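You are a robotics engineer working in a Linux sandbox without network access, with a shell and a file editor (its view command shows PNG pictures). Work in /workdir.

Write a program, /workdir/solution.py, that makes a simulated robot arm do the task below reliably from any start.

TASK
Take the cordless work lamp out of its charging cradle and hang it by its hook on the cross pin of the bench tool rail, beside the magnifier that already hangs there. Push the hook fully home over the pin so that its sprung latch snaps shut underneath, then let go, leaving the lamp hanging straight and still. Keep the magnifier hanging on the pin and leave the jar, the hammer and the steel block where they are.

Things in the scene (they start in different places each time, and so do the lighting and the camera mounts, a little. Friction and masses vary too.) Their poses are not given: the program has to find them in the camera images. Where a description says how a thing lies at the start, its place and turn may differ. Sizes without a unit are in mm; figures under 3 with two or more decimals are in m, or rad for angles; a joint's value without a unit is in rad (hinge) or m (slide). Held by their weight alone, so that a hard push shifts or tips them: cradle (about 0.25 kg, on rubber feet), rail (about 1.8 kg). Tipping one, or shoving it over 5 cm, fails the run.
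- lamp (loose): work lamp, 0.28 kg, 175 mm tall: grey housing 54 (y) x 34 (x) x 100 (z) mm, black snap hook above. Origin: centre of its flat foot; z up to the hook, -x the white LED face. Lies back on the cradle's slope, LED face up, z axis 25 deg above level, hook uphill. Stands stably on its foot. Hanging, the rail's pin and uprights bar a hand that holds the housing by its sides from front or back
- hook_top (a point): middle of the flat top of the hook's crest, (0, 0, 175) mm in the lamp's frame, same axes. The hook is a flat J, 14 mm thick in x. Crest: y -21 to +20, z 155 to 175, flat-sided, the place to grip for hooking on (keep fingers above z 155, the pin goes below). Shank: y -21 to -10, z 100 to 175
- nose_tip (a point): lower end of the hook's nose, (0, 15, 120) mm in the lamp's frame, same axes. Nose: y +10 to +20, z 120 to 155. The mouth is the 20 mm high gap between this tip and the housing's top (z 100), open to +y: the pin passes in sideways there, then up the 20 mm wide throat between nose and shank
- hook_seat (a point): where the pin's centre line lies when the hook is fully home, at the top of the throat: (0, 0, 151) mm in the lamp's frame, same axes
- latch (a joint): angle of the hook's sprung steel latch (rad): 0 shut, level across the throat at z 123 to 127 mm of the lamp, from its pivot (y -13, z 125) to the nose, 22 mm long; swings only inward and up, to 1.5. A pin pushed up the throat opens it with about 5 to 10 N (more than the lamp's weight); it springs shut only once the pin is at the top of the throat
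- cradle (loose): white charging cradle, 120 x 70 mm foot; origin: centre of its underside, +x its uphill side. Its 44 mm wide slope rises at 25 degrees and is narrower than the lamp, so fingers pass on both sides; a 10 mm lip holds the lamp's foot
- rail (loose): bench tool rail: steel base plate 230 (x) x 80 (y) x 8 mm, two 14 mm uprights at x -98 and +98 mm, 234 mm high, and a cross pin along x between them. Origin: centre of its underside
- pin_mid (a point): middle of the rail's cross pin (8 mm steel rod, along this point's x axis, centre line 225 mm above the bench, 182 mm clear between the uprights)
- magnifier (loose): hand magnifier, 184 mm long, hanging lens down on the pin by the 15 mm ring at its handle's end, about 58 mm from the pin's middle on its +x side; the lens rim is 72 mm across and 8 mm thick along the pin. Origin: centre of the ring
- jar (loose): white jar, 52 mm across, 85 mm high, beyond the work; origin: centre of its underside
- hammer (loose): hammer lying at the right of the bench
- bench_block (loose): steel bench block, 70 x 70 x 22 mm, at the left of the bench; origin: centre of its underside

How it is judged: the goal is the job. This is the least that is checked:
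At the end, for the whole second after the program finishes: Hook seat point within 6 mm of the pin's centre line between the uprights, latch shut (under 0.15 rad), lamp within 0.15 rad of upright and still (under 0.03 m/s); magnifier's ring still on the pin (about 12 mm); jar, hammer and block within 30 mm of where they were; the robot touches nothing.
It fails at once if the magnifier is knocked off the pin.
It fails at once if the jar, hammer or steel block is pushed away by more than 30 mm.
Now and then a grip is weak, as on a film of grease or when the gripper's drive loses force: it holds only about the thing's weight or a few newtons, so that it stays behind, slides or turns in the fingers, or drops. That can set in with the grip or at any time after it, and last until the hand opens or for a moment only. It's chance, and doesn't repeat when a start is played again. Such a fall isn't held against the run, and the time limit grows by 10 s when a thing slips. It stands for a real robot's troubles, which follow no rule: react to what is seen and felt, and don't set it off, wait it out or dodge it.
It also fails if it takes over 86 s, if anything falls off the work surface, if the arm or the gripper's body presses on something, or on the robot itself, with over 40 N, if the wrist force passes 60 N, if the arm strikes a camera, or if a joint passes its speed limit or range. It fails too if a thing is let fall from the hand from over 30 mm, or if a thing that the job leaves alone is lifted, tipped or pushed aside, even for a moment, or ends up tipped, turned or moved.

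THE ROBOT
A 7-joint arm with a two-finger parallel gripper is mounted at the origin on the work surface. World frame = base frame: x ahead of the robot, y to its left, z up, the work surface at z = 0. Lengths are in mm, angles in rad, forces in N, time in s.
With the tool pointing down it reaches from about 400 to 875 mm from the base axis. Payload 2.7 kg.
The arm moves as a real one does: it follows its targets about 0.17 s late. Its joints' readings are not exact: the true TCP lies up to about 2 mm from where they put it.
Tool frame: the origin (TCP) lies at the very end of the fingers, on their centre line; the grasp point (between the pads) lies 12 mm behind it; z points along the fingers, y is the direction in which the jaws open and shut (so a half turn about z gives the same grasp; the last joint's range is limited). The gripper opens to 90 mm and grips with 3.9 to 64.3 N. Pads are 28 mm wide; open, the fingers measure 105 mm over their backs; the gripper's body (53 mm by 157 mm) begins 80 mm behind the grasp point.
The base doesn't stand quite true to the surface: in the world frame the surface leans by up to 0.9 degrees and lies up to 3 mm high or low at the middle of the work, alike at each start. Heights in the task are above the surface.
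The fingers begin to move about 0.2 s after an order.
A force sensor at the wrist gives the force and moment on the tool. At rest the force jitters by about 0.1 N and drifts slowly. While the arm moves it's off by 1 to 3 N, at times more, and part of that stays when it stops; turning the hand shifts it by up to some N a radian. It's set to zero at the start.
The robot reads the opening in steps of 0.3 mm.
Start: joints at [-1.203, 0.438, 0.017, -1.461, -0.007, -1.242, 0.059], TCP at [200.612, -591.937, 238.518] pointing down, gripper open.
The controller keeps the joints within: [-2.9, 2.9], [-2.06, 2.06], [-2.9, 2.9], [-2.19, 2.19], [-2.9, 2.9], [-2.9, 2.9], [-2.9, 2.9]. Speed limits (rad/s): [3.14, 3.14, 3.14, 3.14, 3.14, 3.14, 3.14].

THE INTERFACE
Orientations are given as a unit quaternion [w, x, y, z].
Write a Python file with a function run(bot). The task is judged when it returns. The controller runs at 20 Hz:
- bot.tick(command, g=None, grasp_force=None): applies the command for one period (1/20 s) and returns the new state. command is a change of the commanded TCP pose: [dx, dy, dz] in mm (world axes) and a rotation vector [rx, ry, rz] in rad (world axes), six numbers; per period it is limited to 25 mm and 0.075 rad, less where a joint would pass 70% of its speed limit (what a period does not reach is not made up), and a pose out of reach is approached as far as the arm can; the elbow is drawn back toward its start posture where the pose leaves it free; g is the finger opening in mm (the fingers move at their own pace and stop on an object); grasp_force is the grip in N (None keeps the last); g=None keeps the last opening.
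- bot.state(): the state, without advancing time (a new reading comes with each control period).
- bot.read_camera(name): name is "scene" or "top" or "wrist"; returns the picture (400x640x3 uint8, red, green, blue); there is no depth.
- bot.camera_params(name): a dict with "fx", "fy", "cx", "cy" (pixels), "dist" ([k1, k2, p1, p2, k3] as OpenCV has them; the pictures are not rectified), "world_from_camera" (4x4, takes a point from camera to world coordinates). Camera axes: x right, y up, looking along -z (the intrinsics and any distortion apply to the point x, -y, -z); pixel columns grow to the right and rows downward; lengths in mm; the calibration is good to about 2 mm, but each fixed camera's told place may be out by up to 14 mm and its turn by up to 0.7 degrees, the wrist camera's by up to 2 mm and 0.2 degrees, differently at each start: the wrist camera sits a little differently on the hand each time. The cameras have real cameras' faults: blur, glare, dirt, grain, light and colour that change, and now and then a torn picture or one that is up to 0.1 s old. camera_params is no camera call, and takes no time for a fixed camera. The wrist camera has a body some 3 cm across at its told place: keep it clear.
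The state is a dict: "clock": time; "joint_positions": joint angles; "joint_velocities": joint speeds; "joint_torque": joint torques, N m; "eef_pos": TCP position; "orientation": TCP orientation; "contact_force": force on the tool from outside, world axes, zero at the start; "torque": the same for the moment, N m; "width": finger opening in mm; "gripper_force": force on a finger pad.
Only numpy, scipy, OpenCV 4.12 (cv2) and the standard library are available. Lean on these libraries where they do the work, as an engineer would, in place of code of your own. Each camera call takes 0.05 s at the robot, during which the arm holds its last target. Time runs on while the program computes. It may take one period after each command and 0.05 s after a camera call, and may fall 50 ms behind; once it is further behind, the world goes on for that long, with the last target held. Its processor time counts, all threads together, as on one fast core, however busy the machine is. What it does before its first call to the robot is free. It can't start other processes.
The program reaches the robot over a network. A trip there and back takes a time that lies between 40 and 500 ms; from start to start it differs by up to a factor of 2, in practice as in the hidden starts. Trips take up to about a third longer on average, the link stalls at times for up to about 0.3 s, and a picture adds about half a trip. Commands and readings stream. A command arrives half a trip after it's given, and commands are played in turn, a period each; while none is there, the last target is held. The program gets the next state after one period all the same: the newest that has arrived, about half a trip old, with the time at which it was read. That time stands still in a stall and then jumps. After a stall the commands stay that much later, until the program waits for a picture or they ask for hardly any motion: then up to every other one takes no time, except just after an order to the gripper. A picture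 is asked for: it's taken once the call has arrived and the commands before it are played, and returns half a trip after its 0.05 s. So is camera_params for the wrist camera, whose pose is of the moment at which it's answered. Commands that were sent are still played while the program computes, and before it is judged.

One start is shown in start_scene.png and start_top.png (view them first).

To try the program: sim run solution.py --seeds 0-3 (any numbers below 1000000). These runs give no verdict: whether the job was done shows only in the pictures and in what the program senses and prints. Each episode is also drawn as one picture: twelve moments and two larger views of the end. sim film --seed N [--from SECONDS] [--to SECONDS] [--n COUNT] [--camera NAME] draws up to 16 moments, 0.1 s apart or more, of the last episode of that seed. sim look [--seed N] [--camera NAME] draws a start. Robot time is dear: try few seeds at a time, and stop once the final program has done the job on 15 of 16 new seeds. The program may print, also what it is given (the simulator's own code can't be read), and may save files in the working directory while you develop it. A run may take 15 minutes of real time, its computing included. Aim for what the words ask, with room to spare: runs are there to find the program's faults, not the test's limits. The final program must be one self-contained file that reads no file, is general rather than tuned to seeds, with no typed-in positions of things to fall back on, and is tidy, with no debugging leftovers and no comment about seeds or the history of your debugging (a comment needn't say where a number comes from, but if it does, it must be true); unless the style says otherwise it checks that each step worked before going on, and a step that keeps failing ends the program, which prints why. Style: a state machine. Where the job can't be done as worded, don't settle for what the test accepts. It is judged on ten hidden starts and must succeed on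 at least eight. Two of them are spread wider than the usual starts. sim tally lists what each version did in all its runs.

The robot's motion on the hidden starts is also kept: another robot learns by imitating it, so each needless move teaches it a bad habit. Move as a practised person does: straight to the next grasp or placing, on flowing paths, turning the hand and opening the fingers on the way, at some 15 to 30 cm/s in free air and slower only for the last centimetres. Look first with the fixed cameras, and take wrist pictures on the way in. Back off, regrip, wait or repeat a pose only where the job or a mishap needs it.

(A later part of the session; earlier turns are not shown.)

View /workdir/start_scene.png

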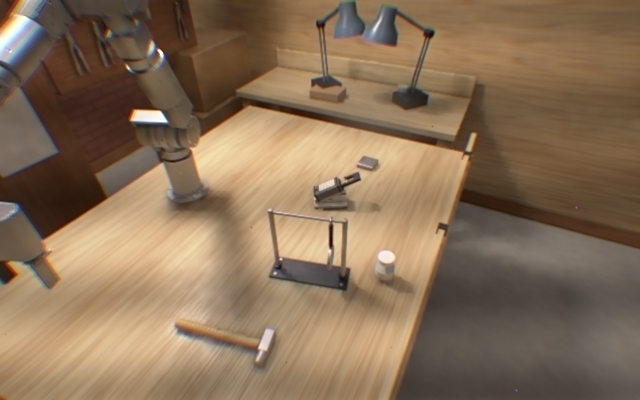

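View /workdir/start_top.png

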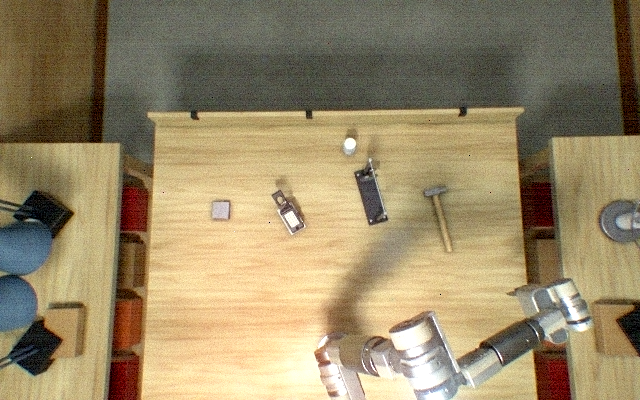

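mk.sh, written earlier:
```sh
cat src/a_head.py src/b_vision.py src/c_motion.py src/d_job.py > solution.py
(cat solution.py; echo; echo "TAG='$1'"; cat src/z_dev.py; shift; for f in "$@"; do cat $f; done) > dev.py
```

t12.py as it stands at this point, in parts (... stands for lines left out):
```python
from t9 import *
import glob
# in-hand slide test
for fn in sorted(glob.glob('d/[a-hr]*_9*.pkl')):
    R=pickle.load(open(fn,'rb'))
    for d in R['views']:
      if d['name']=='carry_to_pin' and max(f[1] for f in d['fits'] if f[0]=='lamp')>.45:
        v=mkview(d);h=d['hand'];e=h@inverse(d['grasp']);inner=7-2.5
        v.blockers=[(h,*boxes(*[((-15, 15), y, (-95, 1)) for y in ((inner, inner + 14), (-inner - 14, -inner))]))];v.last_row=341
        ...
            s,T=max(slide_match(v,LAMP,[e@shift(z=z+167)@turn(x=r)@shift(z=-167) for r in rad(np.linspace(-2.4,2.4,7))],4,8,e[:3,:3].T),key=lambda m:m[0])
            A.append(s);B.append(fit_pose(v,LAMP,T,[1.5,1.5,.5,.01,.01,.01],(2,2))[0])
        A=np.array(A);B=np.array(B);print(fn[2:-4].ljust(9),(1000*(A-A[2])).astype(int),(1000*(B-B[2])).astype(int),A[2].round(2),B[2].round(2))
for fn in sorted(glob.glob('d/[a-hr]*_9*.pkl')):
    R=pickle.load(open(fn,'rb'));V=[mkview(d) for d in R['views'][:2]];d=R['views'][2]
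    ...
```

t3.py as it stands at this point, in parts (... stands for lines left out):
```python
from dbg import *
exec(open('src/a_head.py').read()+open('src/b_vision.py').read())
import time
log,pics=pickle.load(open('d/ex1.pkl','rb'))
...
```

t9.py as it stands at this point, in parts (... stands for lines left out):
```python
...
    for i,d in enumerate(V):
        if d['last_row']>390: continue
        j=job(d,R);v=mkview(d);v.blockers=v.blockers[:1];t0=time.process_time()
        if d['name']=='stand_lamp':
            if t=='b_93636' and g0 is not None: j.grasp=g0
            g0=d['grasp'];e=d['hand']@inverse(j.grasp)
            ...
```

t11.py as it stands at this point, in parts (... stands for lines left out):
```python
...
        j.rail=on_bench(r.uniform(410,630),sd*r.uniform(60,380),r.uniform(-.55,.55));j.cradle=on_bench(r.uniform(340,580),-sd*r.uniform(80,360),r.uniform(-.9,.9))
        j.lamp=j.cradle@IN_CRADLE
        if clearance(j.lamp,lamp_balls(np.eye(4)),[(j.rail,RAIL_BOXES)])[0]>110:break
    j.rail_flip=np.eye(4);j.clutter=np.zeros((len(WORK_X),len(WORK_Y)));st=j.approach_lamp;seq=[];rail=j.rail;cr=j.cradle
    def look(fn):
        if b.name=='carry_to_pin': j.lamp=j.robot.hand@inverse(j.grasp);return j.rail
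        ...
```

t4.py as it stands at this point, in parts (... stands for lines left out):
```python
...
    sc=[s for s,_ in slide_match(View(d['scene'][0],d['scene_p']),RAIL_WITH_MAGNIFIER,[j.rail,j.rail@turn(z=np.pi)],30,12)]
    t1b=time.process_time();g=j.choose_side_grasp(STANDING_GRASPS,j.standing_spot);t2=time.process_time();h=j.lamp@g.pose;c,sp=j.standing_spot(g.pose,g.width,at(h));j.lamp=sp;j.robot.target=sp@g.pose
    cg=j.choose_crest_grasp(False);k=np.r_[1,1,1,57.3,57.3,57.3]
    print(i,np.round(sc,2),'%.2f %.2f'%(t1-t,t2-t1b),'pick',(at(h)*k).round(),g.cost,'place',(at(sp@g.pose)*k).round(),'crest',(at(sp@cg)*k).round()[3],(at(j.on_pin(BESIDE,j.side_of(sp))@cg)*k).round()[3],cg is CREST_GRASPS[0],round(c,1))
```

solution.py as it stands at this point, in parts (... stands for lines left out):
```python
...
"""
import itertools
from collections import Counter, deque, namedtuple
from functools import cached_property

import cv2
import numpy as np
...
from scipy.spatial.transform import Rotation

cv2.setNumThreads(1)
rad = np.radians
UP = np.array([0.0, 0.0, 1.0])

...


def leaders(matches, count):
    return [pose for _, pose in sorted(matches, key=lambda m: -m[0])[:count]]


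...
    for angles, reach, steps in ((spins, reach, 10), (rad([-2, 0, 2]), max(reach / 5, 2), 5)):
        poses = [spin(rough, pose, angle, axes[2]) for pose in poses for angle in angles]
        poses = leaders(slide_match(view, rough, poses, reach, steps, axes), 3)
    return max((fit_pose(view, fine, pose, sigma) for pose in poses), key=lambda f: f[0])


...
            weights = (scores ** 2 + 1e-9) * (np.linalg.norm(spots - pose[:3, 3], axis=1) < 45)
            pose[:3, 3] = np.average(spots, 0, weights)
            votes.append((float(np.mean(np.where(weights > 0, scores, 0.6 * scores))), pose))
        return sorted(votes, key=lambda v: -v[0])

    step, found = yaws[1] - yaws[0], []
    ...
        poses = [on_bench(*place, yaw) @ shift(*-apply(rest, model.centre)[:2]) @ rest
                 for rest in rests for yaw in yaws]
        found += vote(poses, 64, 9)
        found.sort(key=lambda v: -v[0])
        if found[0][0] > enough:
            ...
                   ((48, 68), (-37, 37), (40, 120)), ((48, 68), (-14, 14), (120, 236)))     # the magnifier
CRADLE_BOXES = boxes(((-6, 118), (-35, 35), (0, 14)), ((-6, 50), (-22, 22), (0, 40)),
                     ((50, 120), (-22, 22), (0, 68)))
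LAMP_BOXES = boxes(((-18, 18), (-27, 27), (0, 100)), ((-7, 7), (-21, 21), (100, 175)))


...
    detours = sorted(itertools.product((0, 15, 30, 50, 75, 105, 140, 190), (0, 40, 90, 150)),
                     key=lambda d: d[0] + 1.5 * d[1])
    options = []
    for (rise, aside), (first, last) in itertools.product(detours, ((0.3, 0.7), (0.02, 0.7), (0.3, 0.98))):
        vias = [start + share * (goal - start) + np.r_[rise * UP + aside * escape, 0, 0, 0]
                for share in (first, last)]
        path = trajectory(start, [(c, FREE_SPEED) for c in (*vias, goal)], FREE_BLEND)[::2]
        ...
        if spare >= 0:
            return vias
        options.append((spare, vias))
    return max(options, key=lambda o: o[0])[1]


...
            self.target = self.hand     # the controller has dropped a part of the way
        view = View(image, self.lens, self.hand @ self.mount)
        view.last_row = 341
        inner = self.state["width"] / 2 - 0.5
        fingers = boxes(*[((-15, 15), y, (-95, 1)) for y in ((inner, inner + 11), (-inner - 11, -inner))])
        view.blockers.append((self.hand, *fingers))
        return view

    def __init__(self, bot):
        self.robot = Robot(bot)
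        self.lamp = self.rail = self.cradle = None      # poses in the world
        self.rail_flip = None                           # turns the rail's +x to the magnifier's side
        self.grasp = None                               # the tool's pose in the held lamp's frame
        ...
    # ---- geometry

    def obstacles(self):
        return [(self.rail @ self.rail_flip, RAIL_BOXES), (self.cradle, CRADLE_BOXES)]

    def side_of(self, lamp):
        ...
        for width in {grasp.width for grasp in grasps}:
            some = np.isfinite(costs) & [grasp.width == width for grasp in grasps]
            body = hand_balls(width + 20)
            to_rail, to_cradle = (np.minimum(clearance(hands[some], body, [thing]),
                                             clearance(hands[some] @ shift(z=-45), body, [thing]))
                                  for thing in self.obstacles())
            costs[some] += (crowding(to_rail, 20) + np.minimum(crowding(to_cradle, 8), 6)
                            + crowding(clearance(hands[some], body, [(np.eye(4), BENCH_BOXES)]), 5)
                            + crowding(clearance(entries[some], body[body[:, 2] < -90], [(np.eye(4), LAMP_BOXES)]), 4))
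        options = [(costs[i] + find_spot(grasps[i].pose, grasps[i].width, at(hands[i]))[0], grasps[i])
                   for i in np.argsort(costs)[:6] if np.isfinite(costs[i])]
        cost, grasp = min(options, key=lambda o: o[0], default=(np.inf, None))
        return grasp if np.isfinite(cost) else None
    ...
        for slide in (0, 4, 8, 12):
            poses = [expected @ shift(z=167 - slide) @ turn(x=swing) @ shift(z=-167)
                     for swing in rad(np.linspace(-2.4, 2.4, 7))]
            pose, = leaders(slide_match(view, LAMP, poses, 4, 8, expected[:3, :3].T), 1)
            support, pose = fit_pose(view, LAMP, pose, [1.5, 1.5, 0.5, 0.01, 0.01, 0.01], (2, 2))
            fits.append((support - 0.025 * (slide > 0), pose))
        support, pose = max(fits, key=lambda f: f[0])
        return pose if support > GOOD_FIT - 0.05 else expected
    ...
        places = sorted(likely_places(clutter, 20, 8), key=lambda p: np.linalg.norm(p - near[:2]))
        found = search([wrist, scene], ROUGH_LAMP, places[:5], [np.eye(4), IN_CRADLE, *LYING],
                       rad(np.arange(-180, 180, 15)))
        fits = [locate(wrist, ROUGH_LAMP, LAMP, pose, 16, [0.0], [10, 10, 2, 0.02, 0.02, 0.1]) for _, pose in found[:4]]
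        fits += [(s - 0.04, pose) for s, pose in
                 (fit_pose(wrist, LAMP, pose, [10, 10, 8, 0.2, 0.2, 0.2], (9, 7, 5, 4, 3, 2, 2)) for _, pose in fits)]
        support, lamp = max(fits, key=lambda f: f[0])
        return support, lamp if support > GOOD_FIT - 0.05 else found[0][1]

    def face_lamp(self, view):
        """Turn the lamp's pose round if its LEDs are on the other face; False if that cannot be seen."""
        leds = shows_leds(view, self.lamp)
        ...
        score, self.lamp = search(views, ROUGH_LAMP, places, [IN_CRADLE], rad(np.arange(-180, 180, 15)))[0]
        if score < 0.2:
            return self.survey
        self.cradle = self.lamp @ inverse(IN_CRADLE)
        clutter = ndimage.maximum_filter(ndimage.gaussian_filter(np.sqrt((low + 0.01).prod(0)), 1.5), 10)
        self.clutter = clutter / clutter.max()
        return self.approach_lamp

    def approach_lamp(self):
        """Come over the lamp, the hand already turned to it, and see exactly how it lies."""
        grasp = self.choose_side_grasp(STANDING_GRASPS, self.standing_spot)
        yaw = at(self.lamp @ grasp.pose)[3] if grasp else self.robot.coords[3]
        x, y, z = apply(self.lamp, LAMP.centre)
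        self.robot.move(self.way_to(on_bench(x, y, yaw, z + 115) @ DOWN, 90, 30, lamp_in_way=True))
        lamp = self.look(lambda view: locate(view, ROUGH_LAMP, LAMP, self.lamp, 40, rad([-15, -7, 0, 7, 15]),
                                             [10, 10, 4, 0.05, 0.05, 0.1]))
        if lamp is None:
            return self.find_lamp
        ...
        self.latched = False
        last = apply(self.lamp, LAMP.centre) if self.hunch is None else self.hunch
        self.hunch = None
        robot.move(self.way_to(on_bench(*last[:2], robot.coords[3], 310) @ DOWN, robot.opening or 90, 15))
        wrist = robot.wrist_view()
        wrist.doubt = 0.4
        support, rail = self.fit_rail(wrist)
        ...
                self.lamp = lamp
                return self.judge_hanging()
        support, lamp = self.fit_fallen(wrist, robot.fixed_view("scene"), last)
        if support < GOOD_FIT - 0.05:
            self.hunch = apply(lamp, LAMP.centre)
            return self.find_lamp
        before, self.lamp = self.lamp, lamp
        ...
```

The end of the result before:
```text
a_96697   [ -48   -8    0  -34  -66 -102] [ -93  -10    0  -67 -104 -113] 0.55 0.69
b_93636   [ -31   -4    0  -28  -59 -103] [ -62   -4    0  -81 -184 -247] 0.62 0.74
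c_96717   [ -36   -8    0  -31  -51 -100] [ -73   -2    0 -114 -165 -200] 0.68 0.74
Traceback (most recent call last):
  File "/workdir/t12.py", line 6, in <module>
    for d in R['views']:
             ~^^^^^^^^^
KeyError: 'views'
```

```bash
cd /workdir; sed -i "s#d/\[a-hr\]\*_9\*.pkl#d/[a-hr]*_9????.pkl#g; s/max(f\[1\] for f in d\['fits'\] if f\[0\]=='lamp')>.45/max([f[1] for f in d['fits'] if f[0]=='lamp']+[0])>.45/" t12.py; python3 t12.py
```

```text
a_96697   [ -48   -8    0  -34  -66 -102] [ -93  -10    0  -67 -104 -113] 0.55 0.69
b_93636   [ -31   -4    0  -28  -59 -103] [ -62   -4    0  -81 -184 -247] 0.62 0.74
c_96717   [ -36   -8    0  -31  -51 -100] [ -73   -2    0 -114 -165 -200] 0.68 0.74
d_92939   [ -29    0    0  -39  -96 -166] [ -37    0    0  -46 -150 -201] 0.66 0.72
e_97397   [ -57  -15    0  -43  -99 -145] [ -89  -34    0  -36 -111 -174] 0.66 0.74
e_97397   [ -20  -18    0  -19  -71 -138] [ -76  -35    0  -20  -85 -156] 0.65 0.73
f_94348   [-61 -17   0   0 -28 -52] [-65 -70   0  -7 -56 -83] 0.5 0.68
f_97412   [-23   8   0 -22 -16 -30] [-31 -11   0 -55 -42 -44] 0.52 0.71
g_93195   [  21   26    0  -60 -115 -122] [  15   37    0 -105 -165  -24] 0.64 0.69
g_93195   [  -5   17    0  -67 -113 -156] [  -4   39    0  -74 -139 -156] 0.66 0.68
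r1_95074  [ -12    7    0  -46  -97 -156] [  13   20    0  -40 -101 -190] 0.64 0.63
r2_93314  [ -24  -13    0  -13  -79 -137] [  -1   20    0  -33 -126 -224] 0.58 0.63
r2_95274  [-38 -22   0  -6 -54 -91] [ -88  -35    0  -17  -74 -196] 0.62 0.72
r2_97538  [-12   4   0 -28 -63 -82] [ -22   16    0 -130 -167 -168] 0.58 0.62
r2_97911  [  -7   10    0  -51 -103 -154] [ -24   27    0  -96 -164  -84] 0.67 0.71
a_96697 ['(510,490) 0.29 g204', '(770,-30) 0.22 g241', '(660,-400) 0.11 g140', '(510,-480) 0.05 g187']
b_93636 ['(450,450) 0.51 g252', '(790,70) 0.37 g226', '(640,-430) 0.34 g139', '(470,-470) 0.06 g145', '(420,-470) 0.06 g155']
c_96717 ['(510,400) 0.54 g169', '(680,-390) 0.22 g184', '(810,-60) 0.10 g253', '(480,-440) 0.07 g167', '(380,-490) 0.04 g241']
d_92939 ['(540,-430) 0.10 g183', '(580,410) 0.09 g226', '(600,-370) 0.09 g143', '(480,-70) 0.05 g98', '(800,-70) 0.05 g189']
e_97397 ['(560,450) 0.40 g269', '(830,-10) 0.28 g254', '(650,-460) 0.25 g278', '(550,-480) 0.09 g296', '(440,340) 0.04 g186']
f_94348 ['(520,430) 0.06 g230', '(630,-480) 0.05 g131', '(750,30) 0.04 g182', '(520,-490) 0.04 g104', '(460,310) 0.04 g100']
f_97412 ['(600,440) 0.21 g133', '(620,-390) 0.13 g218', '(760,-20) 0.13 g233', '(470,-470) 0.06 g281', '(530,-420) 0.05 g226']
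g_93195 ['(750,-50) 0.25 g253', '(630,-460) 0.23 g92', '(560,430) 0.17 g87', '(540,-530) 0.07 g189', '(350,-150) 0.04 g143']
h_93505 ['(530,440) 0.47 g93', '(590,-350) 0.20 g136', '(720,-50) 0.18 g56', '(510,-420) 0.04 g195', '(410,-40) 0.04 g137']
r1_95074 ['(740,-10) 0.16 g79', '(610,500) 0.13 g199', '(600,-450) 0.10 g331', '(440,-470) 0.05 g360', '(500,-480) 0.05 g366']
r1_96306 ['(650,-460) 0.25 g290', '(750,20) 0.20 g172', '(510,480) 0.17 g157', '(550,-510) 0.12 g322']
r2_93314 ['(590,-380) 0.40 g76', '(590,430) 0.36 g54', '(770,10) 0.33 g283', '(460,-480) 0.16 g207']
r2_95274 ['(630,-470) 0.37 g205', '(530,460) 0.34 g153', '(820,-30) 0.31 g324', '(480,-530) 0.08 g246']
r2_97538 ['(470,440) 0.50 g78', '(760,60) 0.28 g166', '(650,-390) 0.24 g241', '(470,-480) 0.05 g348', '(340,30) 0.05 g216']
r2_97911 ['(590,-450) 0.21 g248', '(830,-60) 0.20 g189', '(420,-510) 0.07 g357', '(470,430) 0.07 g276', '(300,60) 0.04 g109']
```

```bash
cd /workdir; python3 - <<'E'
s=open('src/c_motion.py').read()
s=s.replace('''        inner = self.state["width"] / 2 - 0.5
        fingers = boxes(*[((-15, 15), y, (-95, 1)) for y in ((inner, inner + 11), (-inner - 11, -inner))])''','''        inner = self.state["width"] / 2 - 2.5
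        fingers = boxes(*[((-15, 15), y, (-95, 1)) for y in ((inner, inner + 14), (-inner - 14, -inner))])''')
s=s.replace("LAMP_BOXES = ","JAR_BOXES = boxes(((-32, 32), (-32, 32), (0, 88)))\nLAMP_BOXES = ")
open('src/c_motion.py','w').write(s)
s=open('src/d_job.py').read()
s=s.replace('''            pose, = leaders(slide_match(view, LAMP, poses, 4, 8, expected[:3, :3].T), 1)
''','''            score, pose = max(slide_match(view, LAMP, poses, 4, 8, expected[:3, :3].T), key=first)
''').replace("fits.append((support - 0.025 * (slide > 0), pose))","fits.append(((score + support) / 2 - 0.015 * (slide > 0), pose))")
s=s.replace("(self.rail @ self.rail_flip, RAIL_BOXES), (self.cradle, CRADLE_BOXES)]","(self.cradle, CRADLE_BOXES), (self.jar, JAR_BOXES), (self.rail @ self.rail_flip, RAIL_BOXES)]")
s=s.replace("self.lamp = self.rail = self.cradle = None      # poses in the world","self.lamp = self.rail = None                    # poses in the world\n        self.cradle = self.jar = None")
s=s.replace('''            to_rail, to_cradle = (np.minimum(clearance(hands[some], body, [thing]),
                                             clearance(hands[some] @ shift(z=-45), body, [thing]))
                                  for thing in self.obstacles())
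            costs[some] += (crowding(to_rail, 20) + np.minimum''','''            to_cradle, *to_others = (np.minimum(clearance(hands[some], body, [thing]),
                                                clearance(hands[some] @ shift(z=-45), body, [thing]))
                                     for thing in self.obstacles())
            costs[some] += (crowding(np.min(to_others, 0), 20) + np.minimum''')
s=s.replace('''        self.cradle = self.lamp @ inverse(IN_CRADLE)
        clutter''','''        self.cradle = self.lamp @ inverse(IN_CRADLE)
        # The jar is the most striking other thing beyond the work.
        self.jar = shift(x=2 * WORK_X[-1])
        beyond = max(self.rail[0, 3], apply(self.lamp, LAMP.centre)[0]) + 50
        for x, y in likely_places(clutter_map(views, 45), 15, 12):
            taken = [(self.rail, RAIL_BOXES), (self.lamp, LAMP_BOXES)]
            if x > beyond and abs(y) < 330 and clearance(shift(x, y, 45), np.zeros((1, 4)), taken)[0] > 55:
                self.jar = shift(x, y)
                break
        clutter''')
a=s.index("        fits = [locate(wrist, ROUGH_LAMP");b=s.index("    def face_lamp")
s=s[:a]+'''        support, lamp = max((self.fit_resting(wrist, pose, 16, [0.0]) for _, pose in found[:4]), key=first)
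        return support, lamp if support > GOOD_FIT else found[0][1]

    def fit_resting(self, view, guess, reach, spins):
        """The lamp resting about as guessed, or propped up on something."""
        support, lamp = locate(view, ROUGH_LAMP, LAMP, guess, reach, spins, [10, 10, 3, 0.02, 0.02, 0.1])
        if self.grasp is None:
            return support, lamp
        askew_support, askew = fit_pose(view, LAMP, lamp, [10, 10, 8, 0.2, 0.2, 0.2], (9, 7, 5, 4, 3, 2, 2))
        propped = clearance(lamp, lamp_balls(np.eye(4)), self.obstacles())[0] < 12
        if askew_support > support + (0.04 if propped else 0.2):
            support, lamp = askew_support, askew
        # Distance is what a picture tells least well: keep the lamp from lying under the bench.
        sunk = max(-apply(lamp, LAMP.point)[:, 2].min(), 0)
        sight = view.pose[:3, 3] - apply(lamp, LAMP.centre)
        return support, shift(*sight * sunk / sight[2]) @ lamp

'''+s[b:]
s=s.replace('''        lamp = self.look(lambda view: locate(view, ROUGH_LAMP, LAMP, self.lamp, 40, rad([-15, -7, 0, 7, 15]),
                                             [10, 10, 4, 0.05, 0.05, 0.1]))''','''        lamp = self.look(lambda view: self.fit_resting(view, self.lamp, 40, rad([-15, -7, 0, 7, 15])))''')
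s=s.replace("        if support < GOOD_FIT - 0.05:\n            self.hunch","        if support <= GOOD_FIT:\n            self.hunch")
s=s.replace('''        robot.move(self.way_to(on_bench(*last[:2], robot.coords[3], 310) @ DOWN, robot.opening or 90, 15))
''','''        if clearance(robot.target, hand_balls(90), self.obstacles())[0] > 15:
            robot.opening = 90.0
        above = on_bench(*last[:2], robot.coords[3], 310) @ DOWN @ shift(x=-25)
        robot.move(self.way_to(above, robot.opening or 90, 15))
''')
s=s.replace("key=lambda f: f[0]","key=first").replace("key=lambda o: o[0]","key=first")
open('src/d_job.py','w').write(s)
for f in('src/b_vision.py','src/c_motion.py'):
    s=open(f).read();s=s.replace("(first, last)","(early, late)").replace("key=lambda f: f[0]","key=first").replace("key=lambda o: o[0]","key=first").replace("key=lambda v: -v[0]","key=first, reverse=True").replace("key=lambda m: -m[0]","key=first, reverse=True");open(f,'w').write(s)
s=open('src/a_head.py').read().replace("from functools import cached_property","from functools import cached_property\nfrom operator import itemgetter").replace("rad = np.radians","rad, first = np.radians, itemgetter(0)");open('src/a_head.py','w').write(s)
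E
sed -i 's/j.cradle=R\[.cradle.\];/&j.jar=shift(2000);j.rail_flip=np.eye(4);/' t9.py; sed -i "s/if d\['name'\]=='stand_lamp':/if 0:/" t9.py; sed -i "s/j.rail_flip=np.eye(4);j.clutter/j.jar=shift(2000);&/" t11.py
sh mk.sh x; python3 t9.py a_96697 b_93636 c_96717 e_97397 g_93195 h_93505; sed -i "s/print(i,np.round/print(i,j.jar[:2,3],np.round/" t4.py; python3 t4.py | cut -c1-140; sed -n '/the job$/,$p' solution.py
```

```text
a_96697 fallen rail 0.17 0.74 [ 434.4 -263.7   35.    10.6   64.4    0.6] True 1.02
b_93636 fallen rail 0.0 0.57 [469.5  -4.3  27.3  -3.7  -0.4  90. ] None 2.73
b_93636 fallen rail 0.46 0.73 [465.4  -3.4  26.5  -3.8   0.2  90. ] False 1.45
c_96717 fallen rail 0.67 0.74 [521.7  81.4   0.5 -21.   -0.5   0.5] None 1.01
e_97397 fallen rail 0.3 0.72 [580.3 -17.6  -0.   39.6   0.1   0.2] None 0.99
e_97397 fallen rail 0.79 0.59 [ 496.3   26.    26.8 -158.    -0.   -90. ] None 2.87
g_93195 fallen rail 0.83 0.43 [ 637.4 -240.2   18.  -125.   -90.     0. ] None 2.65
h_93505 fallen rail 0.67 0.73 [585.4 -65.2  20.1 122.5  84.5 -96.5] True 2.71
0 [750.  10.] [0.6  0.56] 0.33 0.07 pick [ 534. -151.   56.   10.   -5.   30.] 0.0 place [612.  68.  60. -50. -27. -22.] crest 40.0 100.0 Tr
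1 [820. -30.] [0.7  0.63] 0.32 0.07 pick [414. 235.  56.  30. -15.  26.] 0.0 place [529. -26.  60. -73. -34. -10.] crest 17.0 -103.0 True 5.
2 [770.  10.] [0.69 0.62] 0.32 0.07 pick [ 550. -257.   56.  -15.    8.   29.] 0.0 place [549. 109.  60. -47. -25. -24.] crest 43.0 73.0 Tru
3 [760.  60.] [0.57 0.52] 0.33 0.07 pick [ 583. -111.   56.   -5.    3.   30.] 0.0 place [506.  77.  60. -73. -34. -10.] crest 17.0 77.0 Tru
4 [740. -10.] [0.59 0.53] 0.76 0.07 pick [430. 251.  56.  35. -17.  25.] 0.0 place [645. 129.  60. -93. -35.   2.] crest -3.0 -93.0 True 5.3
5 [830. -60.] [0.58 0.51] 0.36 0.08 pick [462. 124.  56. -10.   5.  30.] 0.0 place [614.  25.  60. -80. -34.  -6.] crest 10.0 -110.0 True 4.
6 [790.  70.] [0.73 0.67] 0.36 0.08 pick [465. 141.  56. -35.  17.  25.] 0.0 place [ 591. -109.   60. -107.  -34.   10.] crest -17.0 -77.0 T
7 [770. -30.] [0.56 0.52] 0.36 0.08 pick [ 489. -263.   56.   10.   -5.   30.] 0.0 place [586.  50.  60. -37. -21. -28.] crest 53.0 83.0 Tru
8 [810. -60.] [0.52 0.47] 0.36 0.08 pick [ 439. -225.   56.  -15.    8.   29.] 0.0 place [563. -44.  60. -67. -32. -14.] crest 23.0 83.0 Tru
9 [830. -10.] [0.68 0.61] 0.36 0.08 pick [ 499. -148.   56.   -5.    3.   30.] 0.0 place [594.  -6.  60.  43.  24. -25.] crest 133.0 103.0 T
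10 [790. -50.] [0.63 0.59] 0.33 0.07 pick [479. 172.  56. -15.   8.  29.] 0.0 place [549. -13.  60. -73. -34. -10.] crest 17.0 -73.0 True 4.
11 [750.  30.] [0.56 0.49] 1.02 0.08 pick [ 442. -339.   56.  -10.    5.   30.] 0.0 place [508. -80.  60. -73. -34. -10.] crest 17.0 77.0 Tr
# ---------------------------------------------------------------- the job

PIN = np.array([0.0, 0.0, 225.0])                   # in the rail's frame
# Where the pin lies in the lamp's frame on the way in: beside the hook, in its mouth, and home.
BESIDE, MOUTH, SEAT = np.array([[0, 70, 110.0], [0, 2, 110.0], [0, 0, 151.0]])
IN_CRADLE = shift(z=37) @ turn(y=rad(65))
LYING = [shift(z=height) @ turn(y=np.pi / 2) @ turn(z=roll)
         for height, roll in ((17, 0), (18, np.pi), (27, np.pi / 2), (27, -np.pi / 2))]
CREST_WIDTH, CREST_OPENING = 14.0, 36.0
GOOD_FIT = 0.5

# The tool's pose in the lamp's frame before the jaws close, and after they have squared the lamp.
Grasp = namedtuple("Grasp", "entry pose width cost")


def side_grasps(widths, heights, slants):
    """Grasps across the lamp, the hand slanted by so many degrees from the hook's direction."""
    grasps = []
    for (side, width), height, slant, depth, flip, skew in itertools.product(
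            widths.items(), heights, slants, (12, 4), (0, np.pi), (0, -15, 15)):
        pose = shift(z=height) @ turn(y=-rad(slant)) @ DOWN @ shift(z=depth) @ turn(z=flip)
        grasps.append(Grasp(turn(z=rad(side + skew)) @ pose, turn(z=rad(side)) @ pose, width,
                            0.4 * (depth < 12) + 2.0 * (skew != 0) + 1.0 * (height > 100)))
    return grasps


HOUSING_WIDTHS, HOOK_WIDTHS = {0: 54.0, 90: 35.0, 180: 54.0, 270: 35.0}, {0: 41.0, 180: 41.0}
STANDING_GRASPS = side_grasps(HOUSING_WIDTHS, [70], range(35, 76, 10))
MOVING_GRASPS = (side_grasps(HOUSING_WIDTHS, [25, 50, 80], range(30, 151, 15))
                 + side_grasps(HOOK_WIDTHS, [155], range(45, 136, 15)))
# The fingertips stay above the throat. The first grasp has the camera on the mouth's side.
CREST_GRASPS = [shift(z=159) @ turn(z=yaw) @ DOWN for yaw in (np.pi / 2, -np.pi / 2)]


class GiveUp(Exception):
    """The job cannot go on."""


def centred(seen, planned):
    """The grasp once the jaws have squared the lamp and drawn it to their middle."""
    error = inverse(planned) @ seen
    swing = Rotation.from_matrix(error[:3, :3]).as_rotvec()[1]
    return planned @ shift(error[0, 3], 0, error[2, 3]) @ turn(y=swing)


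class Job:
    """The state machine: each state is a method that returns the next one."""

    def __init__(self, bot):
        self.robot = Robot(bot)
        self.lamp = self.rail = None                    # poses in the world
        self.cradle = self.jar = None
        self.rail_flip = None                           # turns the rail's +x to the magnifier's side
        self.grasp = None                               # the tool's pose in the held lamp's frame
        self.hunch = None                               # where to look next for a lost lamp
        self.latched = False                            # the latch was felt to snap, the hook to seat
        self.side = None                                # the side of the rail it is hooked on from
        self.clutter = None                             # how cluttered each bench cell is
        self.depart = []                                # legs that start the next move

    def run(self):
        state, visits = self.survey, Counter()
        try:
            while state:
                name = state.__name__
                visits[name] += 1
                if visits[name] > 5:
                    raise GiveUp(f"{name} keeps failing")
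                self.say(name)
                try:
                    state = state()
                except Mishap as mishap:
                    self.say(mishap)
                    state = self.recover
        except GiveUp as reason:
            self.say(f"giving up: {reason}")

    def say(self, message):
        print(f"{self.robot.state['clock']:5.1f} s  {message}")

    # ---- geometry

    def obstacles(self):
        return [(self.cradle, CRADLE_BOXES), (self.jar, JAR_BOXES), (self.rail @ self.rail_flip, RAIL_BOXES)]

    def side_of(self, lamp):
        return 1 if (inverse(self.rail) @ lamp)[1, 3] > 0 else -1

    def on_pin(self, pin_in_lamp, side):
        """The upright lamp, mouth toward the rail from this side, with the pin at this point of it."""
        return self.rail @ shift(*PIN) @ turn(z=np.pi if side > 0 else 0) @ shift(*-pin_in_lamp)

    def pin_in(self, lamp):
        """Where the pin's centre line crosses the plane of the hook, in the lamp's frame."""
        rail = inverse(lamp) @ self.rail
        middle, along = apply(rail, PIN), rail[:3, 0]
        return middle - along * middle[0] / along[0] if abs(along[0]) > 0.7 else np.full(3, np.inf)

    def is_hooked(self, lamp):
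        _, y, z = self.pin_in(lamp)
        return abs(y) < 14 and 112 < z < 160

    def way_to(self, goal, opening, room, lamp_in_way=False):
        """Legs for the pending departure and then a way to the goal that keeps this much room."""
        robot, legs, self.depart = self.robot, self.depart, []
        body, obstacles = hand_balls(opening), self.obstacles()
        if robot.held_width is not None:
            body = np.vstack([body, lamp_balls(self.grasp)])
        if lamp_in_way:
            obstacles.append((self.lamp, LAMP_BOXES))
        start = legs[-1][0] if legs else robot.coords
        vias = route(start, at(goal), body, obstacles, room, self.side_of(goal) * self.rail[:3, 1])
        return legs + [(coords, FREE_SPEED) for coords in (*vias, at(goal))]

    # ---- choices

    def crest_costs(self, lamps, sides):
        """For standing lamps: the coords of both crest grasps, and the cost of hanging from each."""
        coords, costs = [], []
        for grasp, blind in zip(CREST_GRASPS, (0.0, 2.0)):
            ends = np.array([self.on_pin(BESIDE, side) @ grasp for side in (-1, 1)])
            end = (np.asarray(sides) > 0).astype(int)
            coords.append(to_coords(lamps @ grasp))
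            costs.append(blind + strain(lamps @ grasp) + strain(ends)[end] + effort(coords[-1], to_coords(ends)[end]))
        return np.array(coords), np.array(costs)

    def choose_crest_grasp(self, hooked):
        """The better of the two grasps on the crest, or None if neither can be taken."""
        coords, costs = self.crest_costs(self.lamp[None], [self.side if hooked else self.side_of(self.lamp)])
        costs = costs[:, 0] + effort(self.robot.coords, coords[:, 0])
        for i, grasp in enumerate(CREST_GRASPS):
            way = [shift(z=up) @ self.lamp @ grasp for up in (0, 20, 45)]
            if not hooked:
                costs[i] += crowding(clearance(way, hand_balls(CREST_OPENING), self.obstacles()).min(), 10)
        return CREST_GRASPS[costs.argmin()] if np.isfinite(costs.min()) else None

    def best_spot(self, grasp, width, start, rest, distances, onward):
        """The best (cost, pose) for putting down the held lamp in a resting pose beside the rail.

        `onward(spots, sides)` gives the cost of going on from each.
        """
        grid = np.array(list(itertools.product(range(-160, 81, 30), np.r_[distances, -np.array(distances)],
                                               rad(np.arange(-180, 180, 30)))))
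        places = apply(self.rail, np.c_[grid[:, :2], np.zeros(len(grid))])
        spots = np.tile(np.eye(4), (len(grid), 1, 1))
        spots[:, :3, :3] = Rotation.from_rotvec((grid[:, 2:] + heading(self.rail[:3, 0])) * UP).as_matrix()
        spots[:, :2, 3] = places[:, :2]
        spots = spots @ shift(*-apply(rest, LAMP.centre)[:2]) @ rest
        hands = spots @ grasp
        cells = [(places[:, 0] - WORK_X[0]) / 10, (places[:, 1] - WORK_Y[0]) / 10]
        costs = (effort(start, to_coords(hands)) + strain(hands) + onward(spots, grid[:, 1])
                 + 4 * (grid[:, 1] * self.side_of(self.lamp) < 0)
                 + 4 * ndimage.map_coordinates(self.clutter, cells, order=1, cval=1.0))
        best = np.argsort(costs)[:120]
        body = np.vstack([hand_balls(width + 26), lamp_balls(grasp)])
        costs = costs[best] + crowding(clearance(hands[best], body, self.obstacles()), 45)
        return costs.min(), spots[best[costs.argmin()]]

    def standing_spot(self, grasp, width, start):
        """Where to stand the lamp so that it is quickly taken by the crest and hung."""
        def onward(spots, sides):
            crests, costs = self.crest_costs(spots, sides)
            return (effort(to_coords(spots @ grasp), crests) + costs).min(0)

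        return self.best_spot(grasp, width, start, np.eye(4), (125, 150, 180, 220), onward)

    def lying_spot(self, grasp, width, start):
        """Where to lay the lamp so that it can be taken from the hook's end and stood up."""
        rest = max(LYING, key=lambda pose: pose[2, :3] @ self.lamp[2, :3])
        regrip = min((g.pose for g in side_grasps(HOUSING_WIDTHS, [70], [55])), key=lambda g: (rest @ g)[2, 2])

        def onward(spots, _):
            hands = spots @ regrip
            room = clearance(hands, hand_balls(74)[::3], self.obstacles())
            return np.minimum(strain(hands), strain(hands @ turn(z=np.pi))) + crowding(room, 50)

        return self.best_spot(grasp, width, start, rest, (150, 190, 230), onward)

    def choose_side_grasp(self, grasps, find_spot):
        """The grasp that makes for the least work from here on, or None if none can be taken."""
        entries = np.array([grasp.entry for grasp in grasps])
        hands = self.lamp @ entries
        costs = effort(self.robot.coords, to_coords(hands)) + strain(hands) + [grasp.cost for grasp in grasps]
        costs[(hands[:, 2, 2] > -0.25) | (np.abs(hands[:, 2, 1]) > 0.6)] = np.inf
        for width in {grasp.width for grasp in grasps}:
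            some = np.isfinite(costs) & [grasp.width == width for grasp in grasps]
            body = hand_balls(width + 20)
            to_cradle, *to_others = (np.minimum(clearance(hands[some], body, [thing]),
                                                clearance(hands[some] @ shift(z=-45), body, [thing]))
                                     for thing in self.obstacles())
            costs[some] += (crowding(np.min(to_others, 0), 20) + np.minimum(crowding(to_cradle, 8), 6)
                            + crowding(clearance(hands[some], body, [(np.eye(4), BENCH_BOXES)]), 5)
                            + crowding(clearance(entries[some], body[body[:, 2] < -90], [(np.eye(4), LAMP_BOXES)]), 4))
        options = [(costs[i] + find_spot(grasps[i].pose, grasps[i].width, at(hands[i]))[0], grasps[i])
                   for i in np.argsort(costs)[:6] if np.isfinite(costs[i])]
        cost, grasp = min(options, key=first, default=(np.inf, None))
        return grasp if np.isfinite(cost) else None

    # ---- looking

    def look(self, find):
        """Apply find(view) -> (support, pose) to a wrist picture, and to another if that one is poor."""
        for _ in range(2):
            support, pose = find(self.robot.wrist_view())
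            if support > GOOD_FIT:
                return pose
        return None

    def fit_held_crest(self, view):
        """The lamp held by its crest; it may have swung a little and slid down between the pads.

        If the picture does not show it clearly, it is taken to sit as it was gripped.
        """
        expected, fits = self.robot.hand @ inverse(self.grasp), []
        for slide in (0, 4, 8, 12):
            poses = [expected @ shift(z=167 - slide) @ turn(x=swing) @ shift(z=-167)
                     for swing in rad(np.linspace(-2.4, 2.4, 7))]
            score, pose = max(slide_match(view, LAMP, poses, 4, 8, expected[:3, :3].T), key=first)
            support, pose = fit_pose(view, LAMP, pose, [1.5, 1.5, 0.5, 0.01, 0.01, 0.01], (2, 2))
            fits.append(((score + support) / 2 - 0.015 * (slide > 0), pose))
        support, pose = max(fits, key=first)
        return pose if support > GOOD_FIT - 0.05 else expected

    def fit_on_pin(self, view):
        """The lamp hanging on the pin, anywhere from on its latch to fully home."""
        view.blockers.append((self.rail, *BARE_RAIL_BOXES))
        along = self.rail[:3, 0] * (inverse(self.rail) @ self.lamp)[0, 3]
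        poses = [shift(*along) @ self.on_pin(np.array([0, 0, z]), self.side) for z in range(151, 118, -4)]
        poses = leaders(slide_match(view, ROUGH_LAMP, poses, 5, 5), 4)
        fit = max((fit_pose(view, LAMP, pose, [3, 3, 3, 0.04, 0.04, 0.04]) for pose in poses), key=first)
        view.blockers.pop()
        return fit

    def fit_rail(self, view):
        guess = on_bench(*self.rail[:2, 3], heading(self.rail[:3, 0]))
        return locate(view, ROUGH_RAIL, RAIL, guess, 36, rad([-6, -3, 0, 3, 6]), [10, 10, 3, 0.01, 0.01, 0.1])

    def fit_fallen(self, wrist, scene, near):
        """The lamp in any resting pose. If the wrist camera does not confirm it, the best guess."""
        for view in (wrist, scene):
            view.doubt = 0.4
            view.blockers.append((self.rail, *BARE_RAIL_BOXES))
        clutter = clutter_map([wrist, scene], 25)
        places = sorted(likely_places(clutter, 20, 8), key=lambda p: np.linalg.norm(p - near[:2]))
        found = search([wrist, scene], ROUGH_LAMP, places[:5], [np.eye(4), IN_CRADLE, *LYING],
                       rad(np.arange(-180, 180, 15)))
        support, lamp = max((self.fit_resting(wrist, pose, 16, [0.0]) for _, pose in found[:4]), key=first)
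        return support, lamp if support > GOOD_FIT else found[0][1]

    def fit_resting(self, view, guess, reach, spins):
        """The lamp resting about as guessed, or propped up on something."""
        support, lamp = locate(view, ROUGH_LAMP, LAMP, guess, reach, spins, [10, 10, 3, 0.02, 0.02, 0.1])
        if self.grasp is None:
            return support, lamp
        askew_support, askew = fit_pose(view, LAMP, lamp, [10, 10, 8, 0.2, 0.2, 0.2], (9, 7, 5, 4, 3, 2, 2))
        propped = clearance(lamp, lamp_balls(np.eye(4)), self.obstacles())[0] < 12
        if askew_support > support + (0.04 if propped else 0.2):
            support, lamp = askew_support, askew
        # Distance is what a picture tells least well: keep the lamp from lying under the bench.
        sunk = max(-apply(lamp, LAMP.point)[:, 2].min(), 0)
        sight = view.pose[:3, 3] - apply(lamp, LAMP.centre)
        return support, shift(*sight * sunk / sight[2]) @ lamp

    def face_lamp(self, view):
        """Turn the lamp's pose round if its LEDs are on the other face; False if that cannot be seen."""
        leds = shows_leds(view, self.lamp)
        if leds is not None and leds != (apply(inverse(self.lamp), view.pose[:3, 3])[0] < 0):
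            self.lamp = fit_pose(view, LAMP, self.lamp @ turn(z=np.pi), [5, 5, 5, 0.1, 0.1, 0.1])[1]
        return leds is not None

    # ---- states

    def survey(self):
        """Find the rail and the lamp with the fixed cameras."""
        views = [self.robot.fixed_view(name) for name in ("scene", "top")]
        low = clutter_map(views, 8)
        score, self.rail = search(views, ROUGH_RAIL, likely_places(low, 35, 4), [np.eye(4)],
                                  rad(np.arange(-90, 90, 10)))[0]
        if score < 0.2:
            return self.survey
        flips = [np.eye(4), turn(z=np.pi)]
        scores = [s for s, _ in slide_match(views[0], RAIL_WITH_MAGNIFIER, [self.rail @ f for f in flips], 30, 12)]
        self.rail_flip = flips[np.argmax(scores)]
        places = [p for p in likely_places(clutter_map(views, 55), 25, 7)
                  if np.any(np.abs(apply(inverse(self.rail), [*p, 0])[:2]) > [130, 70])]
        score, self.lamp = search(views, ROUGH_LAMP, places, [IN_CRADLE], rad(np.arange(-180, 180, 15)))[0]
        if score < 0.2:
            return self.survey
        self.cradle = self.lamp @ inverse(IN_CRADLE)
        # The jar is the most striking other thing beyond the work.
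        self.jar = shift(x=2 * WORK_X[-1])
        beyond = max(self.rail[0, 3], apply(self.lamp, LAMP.centre)[0]) + 50
        for x, y in likely_places(clutter_map(views, 45), 15, 12):
            taken = [(self.rail, RAIL_BOXES), (self.lamp, LAMP_BOXES)]
            if x > beyond and abs(y) < 330 and clearance(shift(x, y, 45), np.zeros((1, 4)), taken)[0] > 55:
                self.jar = shift(x, y)
                break
        clutter = ndimage.maximum_filter(ndimage.gaussian_filter(np.sqrt((low + 0.01).prod(0)), 1.5), 10)
        self.clutter = clutter / clutter.max()
        return self.approach_lamp

    def approach_lamp(self):
        """Come over the lamp, the hand already turned to it, and see exactly how it lies."""
        grasp = self.choose_side_grasp(STANDING_GRASPS, self.standing_spot)
        yaw = at(self.lamp @ grasp.pose)[3] if grasp else self.robot.coords[3]
        x, y, z = apply(self.lamp, LAMP.centre)
        self.robot.move(self.way_to(on_bench(x, y, yaw, z + 115) @ DOWN, 90, 30, lamp_in_way=True))
        lamp = self.look(lambda view: self.fit_resting(view, self.lamp, 40, rad([-15, -7, 0, 7, 15])))
        if lamp is None:
            return self.find_lamp
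        if self.grasp is None:
            self.cradle = lamp @ inverse(IN_CRADLE)
        self.lamp = lamp
        return self.take_housing

    def take_housing(self):
        """Grip the lamp by its housing: so that it can be stood up if possible, else to move it."""
        robot = self.robot
        grasp, then = self.choose_side_grasp(STANDING_GRASPS, self.standing_spot), self.stand_lamp
        if grasp is None:
            grasp, then = self.choose_side_grasp(MOVING_GRASPS, self.lying_spot), self.move_lamp_clear
        if grasp is None:
            raise GiveUp("the hand cannot get at the lamp where it lies")
        hand = self.lamp @ grasp.entry
        robot.opening = grasp.width + 20
        legs = self.way_to(hand @ shift(z=-45), robot.opening, 8, lamp_in_way=True)
        robot.move([*legs, (at(hand @ shift(z=-10)), 170), (at(hand), 90)])
        if not robot.grip(grasp.width, 22 if grasp.pose[2, 3] < 100 else 55):
            raise Mishap("the fingers missed the housing")
        self.grasp = centred(inverse(self.lamp) @ robot.hand, grasp.pose)
        self.depart = [(at(shift(z=28) @ robot.target), 100)]
        return then

    def stand_lamp(self):
        """Turn the lamp upright on the way to a spot by the rail, and stand it there."""
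        self.put_down(self.standing_spot)
        return self.take_crest

    def move_lamp_clear(self):
        """Lay a lamp that has fallen awkwardly where the hand has room."""
        self.put_down(self.lying_spot)
        return self.approach_lamp

    def put_down(self, find_spot):
        """Carry the lamp to its spot, lower it until the bench bears it, and let go."""
        robot = self.robot
        width = robot.held_width
        cost, spot = find_spot(self.grasp, width, robot.coords)
        if not np.isfinite(cost):
            raise Mishap("there is nowhere to put the lamp as it is held")
        hand = spot @ self.grasp
        legs = self.way_to(shift(z=28) @ hand, width, 15)
        robot.lower([*legs, (at(shift(z=5) @ hand), 80), (at(shift(z=-7) @ hand), 15)], 17, FREE_BLEND)
        self.lamp = shift(z=np.clip(robot.hand[2, 3] - hand[2, 3], -5, 5) / 2) @ spot
        robot.let_go(width + 26)
        self.depart = [(at(robot.target @ shift(z=-40)), 150)]

    def take_crest(self):
        """Look at the upright lamp from just above, and grip the flat sides of its crest."""
        robot = self.robot
        hooked = self.is_hooked(self.lamp)
        grasp = self.choose_crest_grasp(hooked)
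        if grasp is None:
            return self.take_housing
        if not hooked:
            self.side = self.side_of(self.lamp)
            robot.move(self.way_to(shift(z=42) @ self.lamp @ grasp, robot.opening, 10, lamp_in_way=True))
            robot.opening = CREST_OPENING
            lamp = self.look(lambda view: locate(view, ROUGH_LAMP, LAMP, self.lamp, 20, rad([-8, -4, 0, 4, 8]),
                                                 [5, 5, 1, 0.012, 0.012, 0.1]))
            if lamp is None:
                return self.find_lamp
            self.lamp = lamp
        hand = self.lamp @ grasp
        robot.opening = CREST_OPENING
        robot.move([(at(hand @ shift(z=-28)), 200), (at(hand @ shift(z=-10)), 130), (at(hand), 60)], 0.35)
        if not robot.grip(CREST_WIDTH, 40):
            raise Mishap("the fingers missed the crest")
        self.grasp = centred(inverse(self.lamp) @ robot.hand, grasp)
        if hooked:
            return self.push_home
        self.depart = [(at(shift(z=15) @ robot.target), 100)]
        return self.carry_to_pin

    def carry_to_pin(self):
        """Bring the hook's mouth beside the pin, and see both in one picture."""
        robot = self.robot
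        robot.move(self.way_to(self.on_pin(BESIDE, self.side) @ self.grasp, CREST_WIDTH, 20))

        def fit_both(view):
            self.lamp = self.fit_held_crest(view)
            view.blockers.append((self.lamp, *LAMP_BOXES))
            return self.fit_rail(view)

        rail = self.look(fit_both)
        if rail is None:
            raise Mishap("the rail is not seen clearly")
        self.rail, self.grasp = rail, inverse(self.lamp) @ robot.hand
        if self.pin_in(self.lamp)[1] > BESIDE[1] + 28:      # the pin is at the picture's edge
            return self.carry_to_pin
        self.depart = [(self.pin_at(MOUTH + [0, 34, 0]), 110), (self.pin_at(MOUTH), 60)]
        return self.push_home

    def pin_at(self, pin_in_lamp):
        """The hand's coords that put the pin at this point of the held lamp."""
        return at(self.on_pin(pin_in_lamp, self.side) @ self.grasp)

    def push_home(self):
        """Pass the pin through the mouth and push the hook down, past the latch, onto its seat."""
        robot, legs, self.depart = self.robot, self.depart, []
        resting, felt = robot.force[2], []

        def stopped():
            felt.append((self.pin_in(robot.hand @ inverse(self.grasp))[2], robot.force[2] - resting))
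            return felt[-1][1] > (9 if felt[-1][0] > 146 else 18)

        # The pin runs up the nose's side of the throat, where the latch is lightest.
        entering, start = bool(legs), self.pin_in(self.lamp)[2]
        legs += [(self.pin_at(SEAT + [0, y, z]), speed) for y, z, speed in ((2.5, -12, 45), (1, -4, 30), (0.5, 5, 13))
                 if z > 0 or SEAT[2] + z > start]
        firm = robot.move(legs, 0.25, stopped, 40) or robot.wait(0.5, stopped)
        robot.ease_off()
        depth, push = np.array(felt).T
        latch = push[(depth > 112) & (depth < 142)].max(initial=0)
        snapped = latch > 3 and push[depth > 138].min(initial=np.inf) < 2.5
        self.say(f"latch {latch:.1f} N, {'snap' if snapped else 'no snap'} felt, "
                 f"{'stop' if firm else 'no stop'} at {depth[-1]:.1f} mm")
        self.lamp = robot.hand @ inverse(self.grasp)
        self.latched = snapped and firm and depth[-1] > SEAT[2] - 5
        if entering and (latch < 2.5 or depth[-1] < 122):
            self.say("the pin has missed the throat")
            way_out = [(self.pin_at(MOUTH), 25), (self.pin_at(MOUTH + [0, 34, 0]), 60)]
            if robot.move(way_out, 0.25, lambda: robot.force[2] < resting - 5, 40):
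                raise Mishap("the hook is caught on the pin")
            return self.carry_to_pin
        return self.release

    def release(self):
        """Let go, rise clear and see how the lamp hangs."""
        robot = self.robot
        robot.let_go(CREST_OPENING)
        robot.move([(at(shift(z=15) @ robot.target), 90), (at(shift(z=55 if self.latched else 85) @ robot.target), 180)], 0.45)
        lamp = self.look(self.fit_on_pin)
        if lamp is None and self.latched:
            self.say("the pictures are poor, but the lamp was felt to latch")
            return None
        if lamp is None or not self.is_hooked(lamp):
            return self.find_lamp
        self.lamp = lamp
        return self.judge_hanging()

    def judge_hanging(self):
        gap = np.linalg.norm(self.pin_in(self.lamp) - SEAT)
        self.say(f"the lamp hangs {gap:.1f} mm from its seat and leans {lean(self.lamp):.2f} rad")
        return None if gap < (10 if self.latched else 5) else self.take_crest

    def recover(self):
        """Put down whatever is still between the fingers, and open them."""
        robot = self.robot
        self.depart = []
        if robot.held_width is not None:
            self.lamp = robot.trail[0] @ inverse(self.grasp)
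        robot.held_width = None
        robot.wait(0.5)
        if robot.opening == 0 and robot.state["width"] > 6:
            room = apply(robot.target, hand_balls(60)[:, :3])[:, 2].min() - 12
            robot.lower([(at(shift(z=-max(room, 0)) @ robot.target), 20)], np.inf, 0.3)
        robot.let_go(min(robot.state["width"] + 24, 90))
        self.depart = [(at(robot.target @ shift(z=-40)), 120)]
        return self.find_lamp

    def find_lamp(self):
        """Look down on where the lamp was last, and find it in whatever way it has come to rest."""
        robot = self.robot
        self.latched = False
        last = apply(self.lamp, LAMP.centre) if self.hunch is None else self.hunch
        self.hunch = None
        if clearance(robot.target, hand_balls(90), self.obstacles())[0] > 15:
            robot.opening = 90.0
        above = on_bench(*last[:2], robot.coords[3], 310) @ DOWN @ shift(x=-25)
        robot.move(self.way_to(above, robot.opening or 90, 15))
        wrist = robot.wrist_view()
        wrist.doubt = 0.4
        support, rail = self.fit_rail(wrist)
        if support > GOOD_FIT + 0.1:
            self.rail = rail
        if self.side and np.linalg.norm((last - apply(self.rail, PIN))[:2]) < 60:
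            support, lamp = self.fit_on_pin(wrist)
            if support > GOOD_FIT and self.is_hooked(lamp):
                self.lamp = lamp
                return self.judge_hanging()
        support, lamp = self.fit_fallen(wrist, robot.fixed_view("scene"), last)
        if support <= GOOD_FIT:
            self.hunch = apply(lamp, LAMP.centre)
            return self.find_lamp
        before, self.lamp = self.lamp, lamp
        if self.face_lamp(wrist):
            return self.resume()
        lamp = min(lamp, lamp @ turn(z=np.pi), key=lambda pose: angle_between(pose, before))
        if angle_between(lamp, before) > 0.5:
            return self.check_facing
        self.lamp = lamp        # it has not toppled, so it faces as it did
        return self.resume()

    def check_facing(self):
        """Look at one of the lamp's broad faces, to tell which way the hook's mouth opens."""
        robot = self.robot
        across = unit(self.lamp[:3, 0] * [1, 1, 0])
        across *= 1 if across @ robot.hand[:3, 0] > 0 else -1
        eye = apply(self.lamp, [0, 0, 50]) + 170 * across
        robot.move([(at(shift(*(eye - (robot.target @ robot.mount)[:3, 3])[:2]) @ robot.target), FREE_SPEED)])
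        view = robot.wrist_view()
        support, self.lamp = locate(view, ROUGH_LAMP, LAMP, self.lamp, 10, [0.0], [5, 5, 3, 0.05, 0.05, 0.05])
        if support > GOOD_FIT - 0.15 and self.face_lamp(view):
            return self.resume()
        return self.check_facing

    def resume(self):
        return self.take_crest if lean(self.lamp) < 0.2 else self.take_housing


def run(bot):
    Job(bot).run()
<sys>:0: UserWarning: Gimbal lock detected. Setting third angle to zero since it is not possible to uniquely determine all angles.
```

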